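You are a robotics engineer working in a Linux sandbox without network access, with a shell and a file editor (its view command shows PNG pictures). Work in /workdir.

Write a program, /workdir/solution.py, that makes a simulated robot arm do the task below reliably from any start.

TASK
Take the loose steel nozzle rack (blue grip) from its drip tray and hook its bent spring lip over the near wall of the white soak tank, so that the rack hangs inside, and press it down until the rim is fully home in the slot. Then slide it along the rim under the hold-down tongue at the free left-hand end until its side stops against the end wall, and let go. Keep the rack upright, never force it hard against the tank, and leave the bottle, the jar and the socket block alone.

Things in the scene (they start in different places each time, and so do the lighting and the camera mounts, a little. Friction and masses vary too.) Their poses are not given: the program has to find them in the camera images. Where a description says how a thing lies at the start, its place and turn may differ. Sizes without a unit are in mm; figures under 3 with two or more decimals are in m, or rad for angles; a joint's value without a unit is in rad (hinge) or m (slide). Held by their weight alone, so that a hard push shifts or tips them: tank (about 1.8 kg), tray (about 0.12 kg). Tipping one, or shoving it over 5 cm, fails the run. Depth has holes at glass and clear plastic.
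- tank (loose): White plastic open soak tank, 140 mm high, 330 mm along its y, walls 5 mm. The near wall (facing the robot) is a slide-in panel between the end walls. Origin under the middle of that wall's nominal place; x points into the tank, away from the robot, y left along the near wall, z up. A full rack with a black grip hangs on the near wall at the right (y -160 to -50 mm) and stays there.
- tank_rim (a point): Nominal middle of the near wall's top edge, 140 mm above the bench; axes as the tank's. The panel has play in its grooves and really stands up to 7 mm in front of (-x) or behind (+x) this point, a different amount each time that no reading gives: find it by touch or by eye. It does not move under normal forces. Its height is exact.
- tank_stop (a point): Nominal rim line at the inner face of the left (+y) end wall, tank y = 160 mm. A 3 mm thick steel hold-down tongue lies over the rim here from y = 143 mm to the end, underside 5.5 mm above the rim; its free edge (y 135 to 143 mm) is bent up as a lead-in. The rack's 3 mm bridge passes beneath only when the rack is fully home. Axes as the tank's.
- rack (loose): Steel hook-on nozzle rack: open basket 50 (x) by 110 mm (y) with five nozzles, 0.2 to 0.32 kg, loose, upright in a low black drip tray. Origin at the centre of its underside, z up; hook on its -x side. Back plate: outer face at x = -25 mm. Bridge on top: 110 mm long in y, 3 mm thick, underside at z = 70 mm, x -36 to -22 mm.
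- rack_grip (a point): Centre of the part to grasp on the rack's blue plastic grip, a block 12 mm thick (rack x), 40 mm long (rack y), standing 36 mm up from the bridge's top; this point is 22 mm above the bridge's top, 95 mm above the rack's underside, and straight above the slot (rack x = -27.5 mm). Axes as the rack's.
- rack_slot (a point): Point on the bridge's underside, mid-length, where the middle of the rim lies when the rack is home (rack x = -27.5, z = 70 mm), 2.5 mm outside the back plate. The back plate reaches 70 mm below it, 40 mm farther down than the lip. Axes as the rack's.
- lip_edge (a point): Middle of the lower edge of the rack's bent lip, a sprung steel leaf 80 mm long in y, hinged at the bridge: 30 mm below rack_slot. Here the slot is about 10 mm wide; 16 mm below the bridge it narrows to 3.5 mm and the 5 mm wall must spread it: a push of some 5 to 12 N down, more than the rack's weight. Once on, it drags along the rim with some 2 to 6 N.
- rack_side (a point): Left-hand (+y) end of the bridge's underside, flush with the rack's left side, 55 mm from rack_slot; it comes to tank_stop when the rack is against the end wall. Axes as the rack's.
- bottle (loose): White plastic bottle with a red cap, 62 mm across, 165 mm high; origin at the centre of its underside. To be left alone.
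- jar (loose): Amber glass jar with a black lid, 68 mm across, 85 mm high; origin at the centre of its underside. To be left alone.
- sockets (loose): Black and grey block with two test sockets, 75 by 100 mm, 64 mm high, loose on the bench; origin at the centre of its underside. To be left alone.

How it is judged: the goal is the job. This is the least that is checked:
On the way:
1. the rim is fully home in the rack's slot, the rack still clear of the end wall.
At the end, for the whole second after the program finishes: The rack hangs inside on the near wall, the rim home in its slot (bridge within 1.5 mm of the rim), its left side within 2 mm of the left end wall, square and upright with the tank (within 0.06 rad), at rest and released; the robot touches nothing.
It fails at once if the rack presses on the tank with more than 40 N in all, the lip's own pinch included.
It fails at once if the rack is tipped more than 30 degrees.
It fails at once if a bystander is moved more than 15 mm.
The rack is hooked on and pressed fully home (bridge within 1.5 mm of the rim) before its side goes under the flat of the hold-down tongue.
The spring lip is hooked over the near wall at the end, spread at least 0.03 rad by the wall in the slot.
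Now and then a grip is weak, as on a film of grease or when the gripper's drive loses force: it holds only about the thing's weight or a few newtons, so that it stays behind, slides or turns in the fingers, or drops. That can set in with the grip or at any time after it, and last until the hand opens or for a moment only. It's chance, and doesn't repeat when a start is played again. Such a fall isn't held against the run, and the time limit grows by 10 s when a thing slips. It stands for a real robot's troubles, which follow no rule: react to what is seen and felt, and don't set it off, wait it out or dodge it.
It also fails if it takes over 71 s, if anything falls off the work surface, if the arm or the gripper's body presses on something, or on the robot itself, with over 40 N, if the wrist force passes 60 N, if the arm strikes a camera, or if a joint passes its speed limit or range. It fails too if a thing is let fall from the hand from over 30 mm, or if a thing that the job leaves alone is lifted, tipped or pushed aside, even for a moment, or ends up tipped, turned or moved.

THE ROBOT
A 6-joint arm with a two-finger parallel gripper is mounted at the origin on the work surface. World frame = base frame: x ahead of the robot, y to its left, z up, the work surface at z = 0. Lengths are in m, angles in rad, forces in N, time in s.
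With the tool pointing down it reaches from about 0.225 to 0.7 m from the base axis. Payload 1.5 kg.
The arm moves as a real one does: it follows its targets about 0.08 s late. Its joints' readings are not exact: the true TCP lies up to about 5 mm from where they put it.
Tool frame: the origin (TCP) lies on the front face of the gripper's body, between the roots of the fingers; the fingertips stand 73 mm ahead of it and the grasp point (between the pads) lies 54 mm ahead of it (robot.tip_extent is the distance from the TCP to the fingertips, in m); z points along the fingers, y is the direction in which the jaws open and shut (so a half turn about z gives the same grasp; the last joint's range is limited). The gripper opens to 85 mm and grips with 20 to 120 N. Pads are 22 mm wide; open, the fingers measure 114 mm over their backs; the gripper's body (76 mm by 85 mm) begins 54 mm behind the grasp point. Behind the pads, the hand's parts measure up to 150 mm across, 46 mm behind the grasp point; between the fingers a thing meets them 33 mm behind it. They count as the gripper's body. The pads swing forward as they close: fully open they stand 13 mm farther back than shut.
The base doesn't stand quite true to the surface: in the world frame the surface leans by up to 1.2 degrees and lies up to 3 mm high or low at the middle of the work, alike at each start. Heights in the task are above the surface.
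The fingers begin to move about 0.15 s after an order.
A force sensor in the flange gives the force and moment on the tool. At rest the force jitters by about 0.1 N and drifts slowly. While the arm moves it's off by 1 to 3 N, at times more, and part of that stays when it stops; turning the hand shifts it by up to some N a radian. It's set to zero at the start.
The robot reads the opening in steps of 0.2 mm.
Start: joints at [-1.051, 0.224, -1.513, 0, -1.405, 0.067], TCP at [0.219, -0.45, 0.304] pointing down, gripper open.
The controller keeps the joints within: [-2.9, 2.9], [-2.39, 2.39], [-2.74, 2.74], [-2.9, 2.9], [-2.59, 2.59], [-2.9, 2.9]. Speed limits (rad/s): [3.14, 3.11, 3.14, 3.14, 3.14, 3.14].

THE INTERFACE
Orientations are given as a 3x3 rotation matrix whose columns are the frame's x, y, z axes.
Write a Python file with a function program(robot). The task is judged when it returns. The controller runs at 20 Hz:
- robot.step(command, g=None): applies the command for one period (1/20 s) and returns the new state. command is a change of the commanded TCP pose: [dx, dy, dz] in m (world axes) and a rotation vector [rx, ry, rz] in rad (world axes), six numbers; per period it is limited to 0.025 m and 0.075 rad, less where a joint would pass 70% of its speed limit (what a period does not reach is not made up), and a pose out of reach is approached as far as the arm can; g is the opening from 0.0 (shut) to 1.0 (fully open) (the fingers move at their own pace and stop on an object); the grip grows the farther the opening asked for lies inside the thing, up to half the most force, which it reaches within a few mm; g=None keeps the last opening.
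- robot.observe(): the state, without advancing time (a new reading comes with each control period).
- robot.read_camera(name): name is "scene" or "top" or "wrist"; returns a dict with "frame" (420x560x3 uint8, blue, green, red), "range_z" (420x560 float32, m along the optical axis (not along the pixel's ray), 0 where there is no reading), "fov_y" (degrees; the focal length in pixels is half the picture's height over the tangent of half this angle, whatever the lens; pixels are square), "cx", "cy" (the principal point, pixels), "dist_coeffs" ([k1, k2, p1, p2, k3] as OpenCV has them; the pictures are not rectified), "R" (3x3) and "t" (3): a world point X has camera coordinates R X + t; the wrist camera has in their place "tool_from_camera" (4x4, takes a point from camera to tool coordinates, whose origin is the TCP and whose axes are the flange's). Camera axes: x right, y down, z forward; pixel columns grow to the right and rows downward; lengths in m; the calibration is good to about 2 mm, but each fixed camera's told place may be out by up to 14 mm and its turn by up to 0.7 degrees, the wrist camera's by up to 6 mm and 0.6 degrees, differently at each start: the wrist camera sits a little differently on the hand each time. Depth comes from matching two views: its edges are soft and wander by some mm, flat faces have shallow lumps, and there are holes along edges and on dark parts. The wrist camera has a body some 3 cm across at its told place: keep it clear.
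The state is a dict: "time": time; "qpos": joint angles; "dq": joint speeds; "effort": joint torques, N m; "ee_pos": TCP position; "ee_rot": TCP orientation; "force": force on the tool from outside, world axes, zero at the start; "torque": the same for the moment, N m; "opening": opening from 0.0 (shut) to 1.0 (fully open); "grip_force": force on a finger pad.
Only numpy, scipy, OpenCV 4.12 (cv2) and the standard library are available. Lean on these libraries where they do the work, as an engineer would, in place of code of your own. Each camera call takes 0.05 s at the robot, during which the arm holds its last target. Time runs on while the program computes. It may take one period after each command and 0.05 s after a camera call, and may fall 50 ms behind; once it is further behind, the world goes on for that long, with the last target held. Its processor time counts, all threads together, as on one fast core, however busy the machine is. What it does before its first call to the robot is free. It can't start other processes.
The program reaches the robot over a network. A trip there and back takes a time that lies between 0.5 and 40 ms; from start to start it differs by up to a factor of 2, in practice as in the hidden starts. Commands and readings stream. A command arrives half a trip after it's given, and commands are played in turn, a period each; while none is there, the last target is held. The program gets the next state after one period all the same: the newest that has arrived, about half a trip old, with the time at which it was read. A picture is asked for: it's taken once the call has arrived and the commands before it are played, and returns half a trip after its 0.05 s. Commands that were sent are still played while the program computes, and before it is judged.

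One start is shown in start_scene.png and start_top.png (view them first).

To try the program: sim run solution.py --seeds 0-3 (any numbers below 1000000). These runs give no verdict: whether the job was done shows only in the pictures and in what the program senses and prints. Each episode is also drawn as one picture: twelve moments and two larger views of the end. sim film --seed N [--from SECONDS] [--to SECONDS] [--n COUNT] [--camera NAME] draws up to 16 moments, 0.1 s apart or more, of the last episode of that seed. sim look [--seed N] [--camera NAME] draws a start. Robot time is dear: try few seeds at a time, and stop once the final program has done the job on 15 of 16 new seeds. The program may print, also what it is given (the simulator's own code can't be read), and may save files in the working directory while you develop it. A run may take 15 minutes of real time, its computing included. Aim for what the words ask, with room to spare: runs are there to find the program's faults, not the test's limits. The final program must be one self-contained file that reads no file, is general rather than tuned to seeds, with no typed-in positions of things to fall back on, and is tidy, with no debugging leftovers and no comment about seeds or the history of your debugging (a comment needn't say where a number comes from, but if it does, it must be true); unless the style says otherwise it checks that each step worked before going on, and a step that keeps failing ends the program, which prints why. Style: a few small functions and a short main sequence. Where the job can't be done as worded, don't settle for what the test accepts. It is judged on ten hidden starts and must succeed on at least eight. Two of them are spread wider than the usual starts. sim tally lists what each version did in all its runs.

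```bash
cd /workdir; ls -la; sim --help; nproc
```

View /workdir/start_scene.png

View /workdir/start_top.png

```text
total 652
drwxr-xr-x  3 agent agent   4096 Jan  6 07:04 .
drwxr-xr-x 23 root  root    4096 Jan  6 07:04 ..
drwxr-xr-x  2 agent agent   4096 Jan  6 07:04 pics
-rw-r--r--  1 agent agent 315704 Jan  1  1970 start_scene.png
-rw-r--r--  1 agent agent 333099 Jan  1  1970 start_top.png
usage: sim [-h] {run,look,film,tally} ...

positional arguments:
  {run,look,film,tally}

options:
  -h, --help            show this help message and exit
4
```

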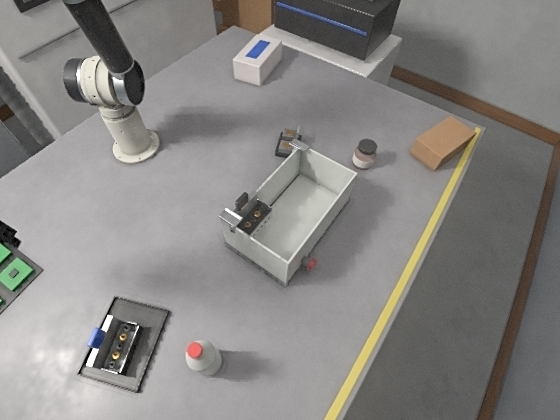

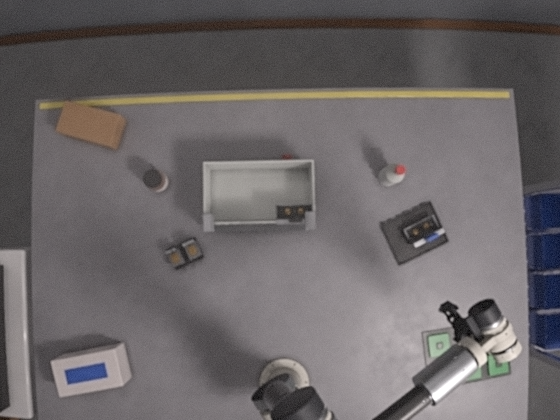

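```bash
cd /workdir; sim run --help; sim look --help; sim film --help; ls pics; for s in 1 2 3 4 5 6; do sim look --seed $s --camera top; done; sim look --seed 1 --camera wrist; python3 -c "import matplotlib; print(matplotlib.__version__)"
```

```text
usage: sim run [-h] [--seeds SEEDS] [--film] program

positional arguments:
  program

options:
  -h, --help     show this help message and exit
  --seeds SEEDS
  --film
usage: sim look [-h] [--seed SEED] [--camera CAMERA]

options:
  -h, --help       show this help message and exit
  --seed SEED
  --camera CAMERA
usage: sim film [-h] [--seed SEED] [--from START] [--to STOP] [--n N]
                [--camera CAMERA]

options:
  -h, --help       show this help message and exit
  --seed SEED
  --from START
  --to STOP
  --n N
  --camera CAMERA
picture: /workdir/pics/look_1.png
picture: /workdir/pics/look_2.png
picture: /workdir/pics/look_3.png
picture: /workdir/pics/look_4.png
picture: /workdir/pics/look_5.png
picture: /workdir/pics/look_6.png
picture: /workdir/pics/look_7.png
Traceback (most recent call last):
  File "<string>", line 1, in <module>
    import matplotlib; print(matplotlib.__version__)
    ^^^^^^^^^^^^^^^^^
ModuleNotFoundError: No module named 'matplotlib'
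```

```bash
cd /workdir; python3 -c "
import cv2,numpy as np
im=[cv2.imread(f'pics/look_{i}.png') for i in range(1,8)]
print([i.shape for i in im])
cv2.imwrite('m.png',np.vstack([np.hstack(im[:3]),np.hstack(im[3:6])]))"
```

View /workdir/m.png

View /workdir/pics/look_7.png

```text
[(420, 560, 3), (420, 560, 3), (420, 560, 3), (420, 560, 3), (420, 560, 3), (420, 560, 3), (420, 560, 3)]
```

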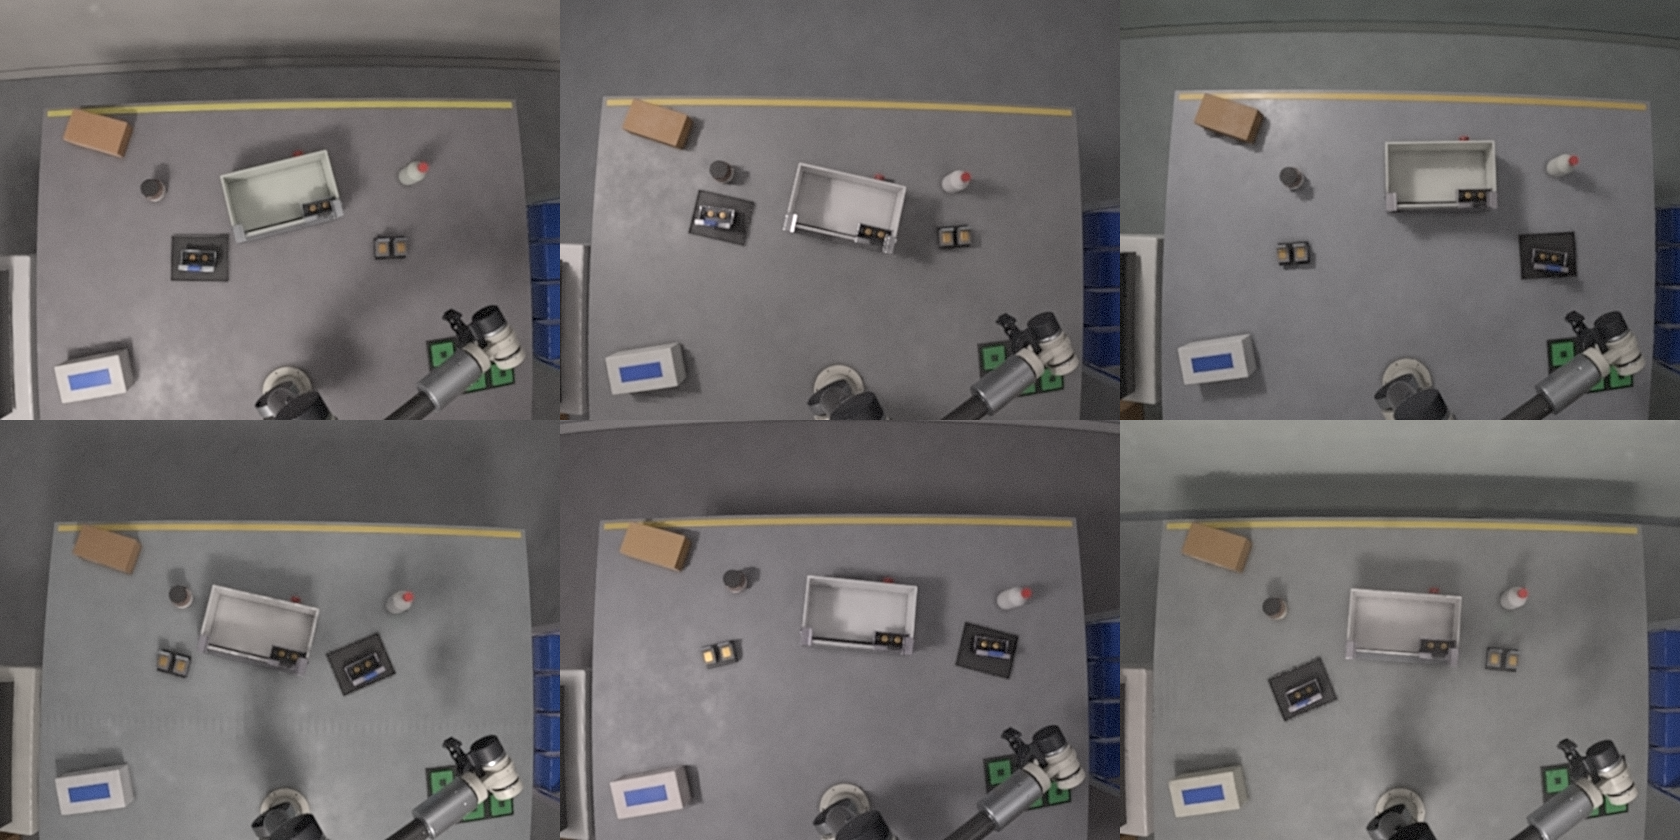

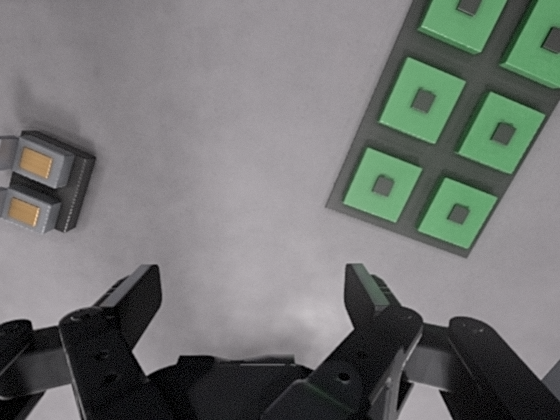

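```bash
cd /workdir; mkdir -p d; cat > dump.py <<'E'
import numpy as np, pickle, time
def program(robot):
    s=robot.observe(); print(s, robot.tip_extent, [a for a in dir(robot) if a[0]!='_'])
    D={n:robot.read_camera(n) for n in ('top','scene','wrist')}
    for n in D: print(n,{k:v for k,v in D[n].items() if k not in('frame','range_z')})
    D['s']=s
    pickle.dump(D,open('/workdir/d/start_%d.pkl'%(time.time()*1000%1e9),'wb'))
E
sim run dump.py --seeds 0-2; ls d
```

```text
seed 0: ran (1.51 s)
  peaks (forces smoothed over 0.04 s; joint_speed as a share of its limit): {'wrist_N': 0.03, 'joint_speed': 0.0}
  printed:
    {'time': 0.0, 'qpos': array([-1.05140980e+00,  2.24367817e-01, -1.51386596e+00,  1.12241422e-04,
           -1.40459521e+00,  6.65937958e-02]), 'dq': array([ 0.00131494, -0.00078588, -0.00322545, -0.00135453, -0.0013386 ,
           -0.00016642]), 'effort': array([  0.18355107, -18.43484695,  12.63905614,  -0.62250142,
            -0.03640725,   0.0199767 ]), 'ee_pos': array([ 0.21864996, -0.44946147,  0.30331424]), 'ee_rot': array([[ 4.37461458e-01, -8.99237013e-01, -5.17550137e-04],
           [-8.99236305e-01, -4.37461763e-01,  1.12822611e-03],
           [-1.24095108e-03, -2.81555677e-05, -9.99999230e-01]]), 'force': array([0., 0., 0.]), 'torque': array([-2.74281192e-05, -3.85922400e-04,  2.33448473e-04]), 'grip_force': 0.0, 'opening': 1.0} 0.0726 ['MotionError', 'observe', 'read_camera', 'step', 'tip_extent']
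    top {'fov_y': 52.7126220472304, 'cx': 275.916429923141, 'cy': 203.18157917627113, 'dist_coeffs': array([-0.12656507,  0.        ,  0.        ,  0.        ,  0.        ]), 'R': array([[-0.01308379, -0.99973717,  0.01882566],
           [-0.99524955,  0.01120395, -0.0967099 ],
           [ 0.09647356, -0.02000156, -0.99513456]]), 't': array([0.02595669, 0.61053618, 1.32460801])}
    scene {'fov_y': 67.12851966298375, 'cx': 275.69834865634135, 'cy': 209.4312216177125, 'dist_coeffs': array([-0.05448498,  0.        ,  0.        ,  0.        ,  0.        ]), 'R': array([[ 0.86384213,  0.50373551, -0.00522695],
           [ 0.42967892, -0.74218149, -0.5143371 ],
           [-0.26296921,  0.44206015, -0.85757217]]), 't': array([-0.52114794, -0.17339632,  1.09624304])}
    wrist {'fov_y': 69.36487352894216, 'cx': 274.02274699659876, 'cy': 211.66286991763255, 'dist_coeffs': array([0.00126507, 0.        , 0.        , 0.        , 0.        ]), 'tool_from_camera': array([[ 2.17991065e-04, -9.64796161e-01, -2.62998707e-01,
             6.60488916e-02],
           [ 9.99999693e-01,  4.08099764e-04, -6.68224154e-04,
             6.70412850e-03],
           [ 7.52029808e-04, -2.62998481e-01,  9.64795954e-01,
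            -6.95433915e-02],
           [ 0.00000000e+00,  0.00000000e+00,  0.00000000e+00,
             1.00000000e+00]])}
seed 1: ran (1.52 s)
  peaks (forces smoothed over 0.04 s; joint_speed as a share of its limit): {'wrist_N': 0.03, 'joint_speed': 0.0}
  printed:
    {'time': 0.0, 'qpos': array([-1.05140696e+00,  2.24370422e-01, -1.51386992e+00,  1.09412418e-04,
           -1.40459440e+00,  6.66013133e-02]), 'dq': array([-0.00060319,  0.00056627, -0.00281635, -0.00031555,  0.00399896,
            0.00225383]), 'effort': array([  0.19435846, -18.50019916,  12.66372235,  -0.61510021,
             0.01866478,   0.04645184]), 'ee_pos': array([ 0.21865022, -0.4494604 ,  0.3033114 ]), 'ee_rot': array([[ 4.37457671e-01, -8.99238852e-01, -5.22837095e-04],
           [-8.99238140e-01, -4.37457983e-01,  1.13184488e-03],
           [-1.24651815e-03, -2.49791704e-05, -9.99999223e-01]]), 'force': array([0., 0., 0.]), 'torque': array([0.00447306, 0.00298187, 0.0016855 ]), 'grip_force': 0.0, 'opening': 1.0} 0.0726 ['MotionError', 'observe', 'read_camera', 'step', 'tip_extent']
    top {'fov_y': 52.7126220472304, 'cx': 275.916429923141, 'cy': 203.18157917627113, 'dist_coeffs': array([-0.12656507,  0.        ,  0.        ,  0.        ,  0.        ]), 'R': array([[-0.02016981, -0.99974202,  0.01044415],
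           [-0.99430481,  0.01896453, -0.10487279],
           [ 0.10464766, -0.01249993, -0.9944308 ]]), 't': array([0.05371156, 0.59407619, 1.33740301])}
    scene {'fov_y': 67.12851966298375, 'cx': 275.69834865634135, 'cy': 209.4312216177125, 'dist_coeffs': array([-0.05448498,  0.        ,  0.        ,  0.        ,  0.        ]), 'R': array([[ 0.87149833,  0.49039047,  0.00280303],
           [ 0.41010826, -0.72566681, -0.5524662 ],
           [-0.26889009,  0.48262291, -0.83353059]]), 't': array([-0.53389239, -0.16257048,  1.0707019 ])}
    wrist {'fov_y': 69.36487352894216, 'cx': 274.02274699659876, 'cy': 211.66286991763255, 'dist_coeffs': array([0.00126507, 0.        , 0.        , 0.        , 0.        ]), 'tool_from_camera': array([[ 2.17991065e-04, -9.64796161e-01, -2.62998707e-01,
             6.60491506e-02],
           [ 9.99999693e-01,  4.08099764e-04, -6.68224154e-04,
             6.70137152e-03],
           [ 7.52029808e-04, -2.62998481e-01,  9.64795954e-01,
            -6.95415216e-02],
           [ 0.00000000e+00,  0.00000000e+00,  0.00000000e+00,
             1.00000000e+00]])}
seed 2: ran (1.53 s)
  peaks (forces smoothed over 0.04 s; joint_speed as a share of its limit): {'wrist_N': 0.03, 'joint_speed': 0.0}
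  printed:
    {'time': 0.0, 'qpos': array([-1.05140314e+00,  2.24370519e-01, -1.51386809e+00,  1.11976388e-04,
           -1.40459750e+00,  6.66035935e-02]), 'dq': array([-0.00094909, -0.00116553,  0.00131617,  0.00080068,  0.00265494,
           -0.00220599]), 'effort': array([  0.1837301 , -18.54412963,  12.63710852,  -0.62349494,
            -0.0318851 ,  -0.03585769]), 'ee_pos': array([ 0.21865237, -0.44945911,  0.30331201]), 'ee_rot': array([[ 4.37458678e-01, -8.99238363e-01, -5.21321970e-04],
           [-8.99237648e-01, -4.37458988e-01,  1.13427991e-03],
           [-1.24804499e-03, -2.74082489e-05, -9.99999221e-01]]), 'force': array([0., 0., 0.]), 'torque': array([-6.86665469e-05,  6.49837901e-04,  4.90038506e-04]), 'grip_force': 0.0, 'opening': 1.0} 0.0726 ['MotionError', 'observe', 'read_camera', 'step', 'tip_extent']
    top {'fov_y': 52.7126220472304, 'cx': 275.916429923141, 'cy': 203.18157917627113, 'dist_coeffs': array([-0.12656507,  0.        ,  0.        ,  0.        ,  0.        ]), 'R': array([[ 0.0106922 , -0.99916442,  0.03944792],
           [-0.99446534, -0.01474891, -0.10402479],
           [ 0.10451969, -0.03811734, -0.99379208]]), 't': array([0.01147532, 0.61488415, 1.35226085])}
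    scene {'fov_y': 67.12851966298375, 'cx': 275.69834865634135, 'cy': 209.4312216177125, 'dist_coeffs': array([-0.05448498,  0.        ,  0.        ,  0.        ,  0.        ]), 'R': array([[ 0.85606766,  0.51662371, -0.01575136],
           [ 0.43841532, -0.74193903, -0.50726569],
           [-0.27375203,  0.42734811, -0.86164576]]), 't': array([-0.52268176, -0.1952627 ,  1.08192262])}
    wrist {'fov_y': 69.36487352894216, 'cx': 274.02274699659876, 'cy': 211.66286991763255, 'dist_coeffs': array([0.00126507, 0.        , 0.        , 0.        , 0.        ]), 'tool_from_camera': array([[ 2.17991065e-04, -9.64796161e-01, -2.62998707e-01,
             6.60500650e-02],
           [ 9.99999693e-01,  4.08099764e-04, -6.68224154e-04,
             6.69838583e-03],
           [ 7.52029808e-04, -2.62998481e-01,  9.64795954e-01,
            -6.95394787e-02],
           [ 0.00000000e+00,  0.00000000e+00,  0.00000000e+00,
             1.00000000e+00]])}
3 run
start_219117054.pkl
start_219117162.pkl
start_219117965.pkl
```

```bash
cd /workdir; cat > lib.py <<'E'
import numpy as np, cv2
def cloud(c, s=None):
    h,w=c['range_z'].shape
    f=h/2/np.tan(np.radians(c['fov_y'])/2)
    K=np.array([[f,0,c['cx']],[0,f,c['cy']],[0,0,1]])
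    uv=np.mgrid[0:h,0:w][::-1].reshape(2,-1).T.astype(np.float32)
    r=cv2.undistortPoints(uv[:,None],K,c['dist_coeffs']).reshape(h,w,2)
    P=np.dstack([r,np.ones((h,w))])*c['range_z'][...,None]
    if 'R' in c: P=(P-c['t'])@c['R']
    else:
        T=c['tool_from_camera']; P=P@T[:3,:3].T+T[:3,3]
        if s is not None: P=P@s['ee_rot'].T+s['ee_pos']
    P[c['range_z']==0]=np.nan
    return P
def col(z,a,b):
    im=cv2.applyColorMap(np.clip(np.nan_to_num((z-a)/(b-a))*255,0,255).astype(np.uint8),cv2.COLORMAP_TURBO); im[np.isnan(z)]=0; return im
E
python3 -c "
from lib import *; import pickle,glob
rows=[]
for f in sorted(glob.glob('d/start*')):
    D=pickle.load(open(f,'rb'))
    rows.append(np.hstack([D['top']['frame'],col(cloud(D['top'])[...,2],-.02,.18),col(cloud(D['scene'])[...,2],-.02,.18)]))
cv2.imwrite('m.png',np.vstack(rows))"
```

View /workdir/m.png

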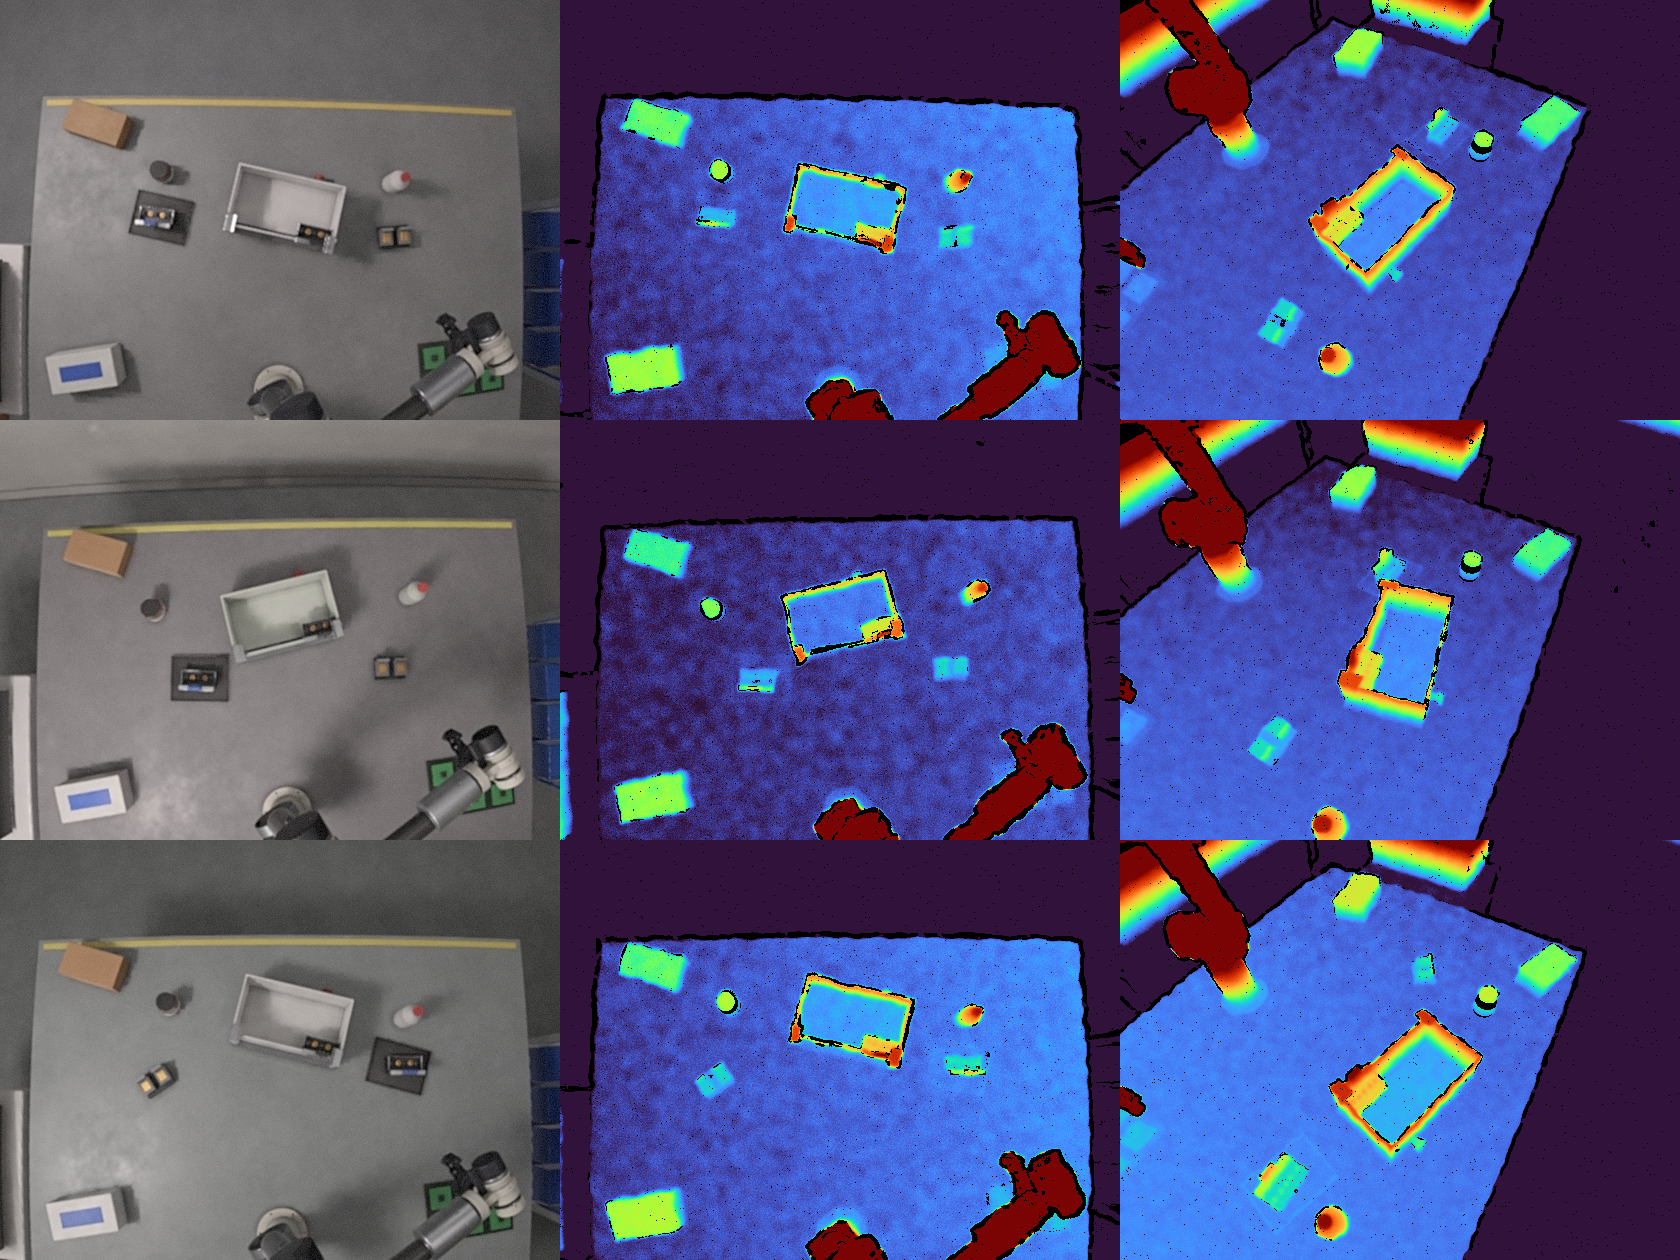

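```bash
cd /workdir; cat > base.py <<'E'
import numpy as np, cv2, pickle
from scipy.spatial.transform import Rotation as Rot
from scipy import ndimage
class View:
    def __init__(s,c,st=None):
        s.bgr=c['frame']; h,w=c['range_z'].shape
        f=h/2/np.tan(np.radians(c['fov_y'])/2)
        s.K=np.array([[f,0,c['cx']],[0,f,c['cy']],[0,0,1]]); s.dist=c['dist_coeffs']
        if 'R' in c: s.R=c['R'].T; s.o=-s.R@c['t']
        else:
            T=c['tool_from_camera']; s.R=st['ee_rot']@T[:3,:3]; s.o=st['ee_rot']@T[:3,3]+st['ee_pos']
        s.z=c['range_z']
    def rays(s,uv):
        r=cv2.undistortPoints(np.float32(uv).reshape(-1,1,2),s.K,s.dist)[:,0]
        return np.c_[r,np.ones(len(r))]@s.R.T
    def cloud(s,mask):
        v,u=np.nonzero(mask&(s.z>0))
        return s.o+s.rays(np.c_[u,v])*s.z[v,u,None]
    def on(s,uv,z):
        r=s.rays(uv); return s.o+r*((z-s.o[2])/r[:,2:])
def plane(P):
    P=P[abs(P[:,2])<.04]; A=np.c_[P[:,:2],np.ones(len(P))]; k=np.ones(len(P),bool)
    for tol in(.015,.008,.005,.005):
        c=np.linalg.lstsq(A[k],P[k,2],rcond=None)[0]; k=abs(A@c-P[:,2])<tol
    return c
def coarse(top):
    v=View(top); m=np.zeros(v.z.shape,bool); m[::2,::2]=1
    P=v.cloud(m); r=np.hypot(*P[:,:2].T); P=P[(r>.2)&(r<.85)&(P[:,0]>.1)]
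    c=plane(P); h=P[:,2]-P[:,:2]@c[:2]-c[2]
    Q=P[(h>.09)&(h<.17)]
    ij=((Q[:,:2]+[0,1])/.01).astype(int); g=np.zeros((100,200),np.uint8); g[ij[:,0],ij[:,1]]=1
    L,n=ndimage.label(ndimage.binary_dilation(g),np.ones((3,3))); l=L[ij[:,0],ij[:,1]]
    best=None
    for i in range(1,n+1):
        (cx,cy),(a,b),an=cv2.minAreaRect(np.float32(Q[l==i,:2]))
        if a>b: a,b,an=b,a,an+90
        an=(an+90)%180-90
        if best is None or b>best[3]: best=(cx,cy,a,b,np.radians(an))
    hsv=cv2.cvtColor(v.bgr,cv2.COLOR_BGR2HSV)
    bl=(abs(hsv[...,0].astype(int)-112)<12)&(hsv[...,1]>100)&(hsv[...,2]>50)
    L,n=ndimage.label(bl,np.ones((3,3))); out=[]
    for i in range(1,n+1):
        vv,uu=np.nonzero(L==i)
        if len(vv)<12: continue
        p=v.on(np.c_[uu,vv],.105); pm=p.mean(0)
        if .25<np.hypot(*pm[:2])<.75 and pm[0]>.1:
            e=np.linalg.svd(p[:,:2]-pm[:2],full_matrices=False)[2][1]
            out.append((pm,np.arctan(e[1]/e[0]),len(vv)))
    return c,best,out
def down(yaw):
    c,s=np.cos(yaw),np.sin(yaw)
    return np.array([[-s,c,0],[c,s,0],[0,0,-1.]])
E
python3 -c "
from base import *; import glob
for f in sorted(glob.glob('d/start*')): print(coarse(pickle.load(open(f,'rb'))['top']))"
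cat base.py > ex1.py; cat >> ex1.py <<'E'
import time
def program(robot):
    s=robot.observe(); C=dict(p=s['ee_pos'].copy(),R=s['ee_rot'].copy()); log=[]; shots=[]
    def step(p,R,g=None):
        st=robot.step(np.r_[p-C['p'],Rot.from_matrix(R@C['R'].T).as_rotvec()],g); C['p'],C['R']=p,R; log.append((p,R,st)); return st
    def move(p,R,v=.25,w=.9,g=None,settle=6):
        p0,R0=C['p'],C['R']; rv=Rot.from_matrix(R@R0.T).as_rotvec()
        if rv[2]<-1.5: rv[2]+=2*np.pi
        n=int(max(np.linalg.norm(p-p0)/v,np.linalg.norm(rv)/w)*20*1.3)+4
        for i in range(1,n+1):
            a=(1-np.cos(np.pi*i/n))/2
            step(p0+a*(p-p0),Rot.from_rotvec(a*rv).as_matrix()@R0,g)
        for i in range(settle): st=step(p,R,g)
        print(np.round(st['time'],2),np.round((st['ee_pos']-p)*1e3,1),np.round(st['qpos'],2),np.round(st['force'],2))
    def shot(n):
        c=robot.read_camera('wrist'); shots.append((n,c,robot.observe()))
    top=robot.read_camera('top'); shot('start')
    c,t,b=coarse(top); print(c,t,b)
    yaw=t[4]; ex=np.array([np.cos(yaw),np.sin(yaw),0]); ey=np.array([-ex[1],ex[0],0]); Z=np.array([0,0,1.])
    o=np.array([t[0],t[1],0])-ex*(t[2]/2-.02)
    move(o+Z*.32,down(yaw)); shot('tank_hi')
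    move(o+Z*.26+ey*.04,down(yaw)); shot('tank_lo')
    move(o+Z*.26+ey*.04+ex*.04,down(yaw)); shot('tank_in')
    g,gy,_=b[0]; g=g*[1,1,0]
    move(g+Z*.28,down(gy)); shot('rack_hi')
    move(g+Z*.21,down(gy)); shot('rack_lo')
    pickle.dump((top,shots,log),open('/workdir/d/ex1_%d.pkl'%(time.time()*1000%1e9),'wb'))
E
sim run ex1.py --seeds 0-1
```

```text
(array([ 0.0100218 , -0.01503483, -0.00374194]), (0.6661792397499084, 0.059455618262290955, 0.16284683346748352, 0.3347807228565216, np.float64(0.4821046285755059)), [])
(array([ 0.00152451, -0.00834697, -0.00921307]), (0.6137527823448181, 0.022438913583755493, 0.21074484288692474, 0.33304208517074585, np.float64(0.21534771647290352)), [(array([0.40041897, 0.2976647 , 0.105     ]), np.float64(-0.20983745180810306), 13)])
(array([ 0.00280817, -0.01547645,  0.00279174]), (0.6759442687034607, -0.029848605394363403, 0.2163623571395874, 0.34254762530326843, np.float64(-0.260910957259499)), [])
seed 0: stopped at 5.90 s: the program stopped with an error, or used up its computing time (5.9 s)
  peaks (forces smoothed over 0.04 s; joint_speed as a share of its limit): {'wrist_N': 1.34, 'joint_speed': 0.22}
  printed:
    Traceback (most recent call last):
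      File "/workdir/ex1.py", line 76, in program
        g,gy,_=b[0]; g=g*[1,1,0]
               ~^^^
    IndexError: list index out of range
    [ 0.00280817 -0.01547645  0.00279174] (0.6759442687034607, -0.029848605394363403, 0.2163623571395874, 0.34254762530326843, np.float64(-0.260910957259499)) []
    4.13 [-0.  -0.4  0.5] [ 0.04  0.48 -1.14  0.   -1.52 -1.27] [-5.25 -8.65  0.24]
    5.05 [0.3 0.5 0.1] [ 0.11  0.54 -1.21  0.   -1.4  -1.2 ] [-5.53 -8.29 -0.05]
    5.82 [-0.7  1.1 -2. ] [ 0.09  0.65 -1.04  0.   -1.45 -1.22] [-5.19 -8.04 -0.61]
seed 1: ran (10.87 s)
  peaks (forces smoothed over 0.04 s; joint_speed as a share of its limit): {'wrist_N': 1.47, 'joint_speed': 0.28}
  printed:
    [ 0.00152451 -0.00834697 -0.00921307] (0.6137527823448181, 0.022438913583755493, 0.21074484288692474, 0.33304208517074585, np.float64(0.21534771647290352)) [(array([0.40041897, 0.2976647 , 0.105     ]), np.float64(-0.20983745180810306), 13)]
    4.78 [-0.  -0.2  0.5] [ 0.07  0.3  -1.38  0.   -1.46 -1.72] [-3.37  6.19 -0.46]
    5.72 [0.4 0.4 1. ] [ 0.15  0.31 -1.5   0.   -1.32 -1.64] [-3.6   6.18  0.06]
    6.49 [-0.6 -0.7 -2.5] [ 0.15  0.43 -1.37  0.   -1.35 -1.64] [-3.68  6.02 -0.6 ]
    8.57 [-0.7 -0.   0.8] [ 0.71  0.23 -1.56  0.   -1.35 -0.66] [-2.23  6.07 -0.03]
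    9.49 [0.3 0.8 1.8] [ 0.71  0.29 -1.66  0.   -1.19 -0.66] [-2.01  6.96  0.05]
seed 0 drawn, picture: /workdir/pics/film_5_0.png
seed 1 drawn, picture: /workdir/pics/film_5_1.png
2 run
```

```bash
cd /workdir; python3 -c "
from lib import *; import pickle,glob
top,shots,log=pickle.load(open(glob.glob('d/ex1*')[0],'rb'))
sh=shots[1:]
a=[np.vstack([c['frame'],col(cloud(c,s)[...,2],-.01,.17)]) for n,c,s in sh]
cv2.imwrite('m.png',np.hstack(a[:3]));cv2.imwrite('m2.png',np.hstack(a[3:]))
for f in sorted(glob.glob('d/start*'))+['pics/look_%d.png'%i for i in range(3,7)]:
    im=pickle.load(open(f,'rb'))['top']['frame'] if 'start' in f else cv2.imread(f)
    b=im.astype(float); e=(b[...,0]-b[...,2])/(b[...,0]+b[...,2]+20); e=e[150:320,100:480]
    print(f,[(e>t).sum() for t in(.08,.1,.12,.15,.2,.25,.3)])
"
```

View /workdir/m.png

View /workdir/m2.png

```text
d/start_219117054.pkl [np.int64(75), np.int64(60), np.int64(47), np.int64(27), np.int64(0), np.int64(0), np.int64(0)]
d/start_219117162.pkl [np.int64(103), np.int64(97), np.int64(84), np.int64(58), np.int64(27), np.int64(0), np.int64(0)]
d/start_219117965.pkl [np.int64(122), np.int64(104), np.int64(95), np.int64(73), np.int64(32), np.int64(2), np.int64(0)]
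pics/look_3.png [np.int64(140), np.int64(129), np.int64(117), np.int64(94), np.int64(60), np.int64(8), np.int64(1)]
pics/look_4.png [np.int64(122), np.int64(107), np.int64(94), np.int64(75), np.int64(45), np.int64(2), np.int64(0)]
pics/look_5.png [np.int64(139), np.int64(125), np.int64(106), np.int64(88), np.int64(62), np.int64(23), np.int64(6)]
pics/look_6.png [np.int64(77), np.int64(66), np.int64(54), np.int64(34), np.int64(3), np.int64(0), np.int64(0)]
```

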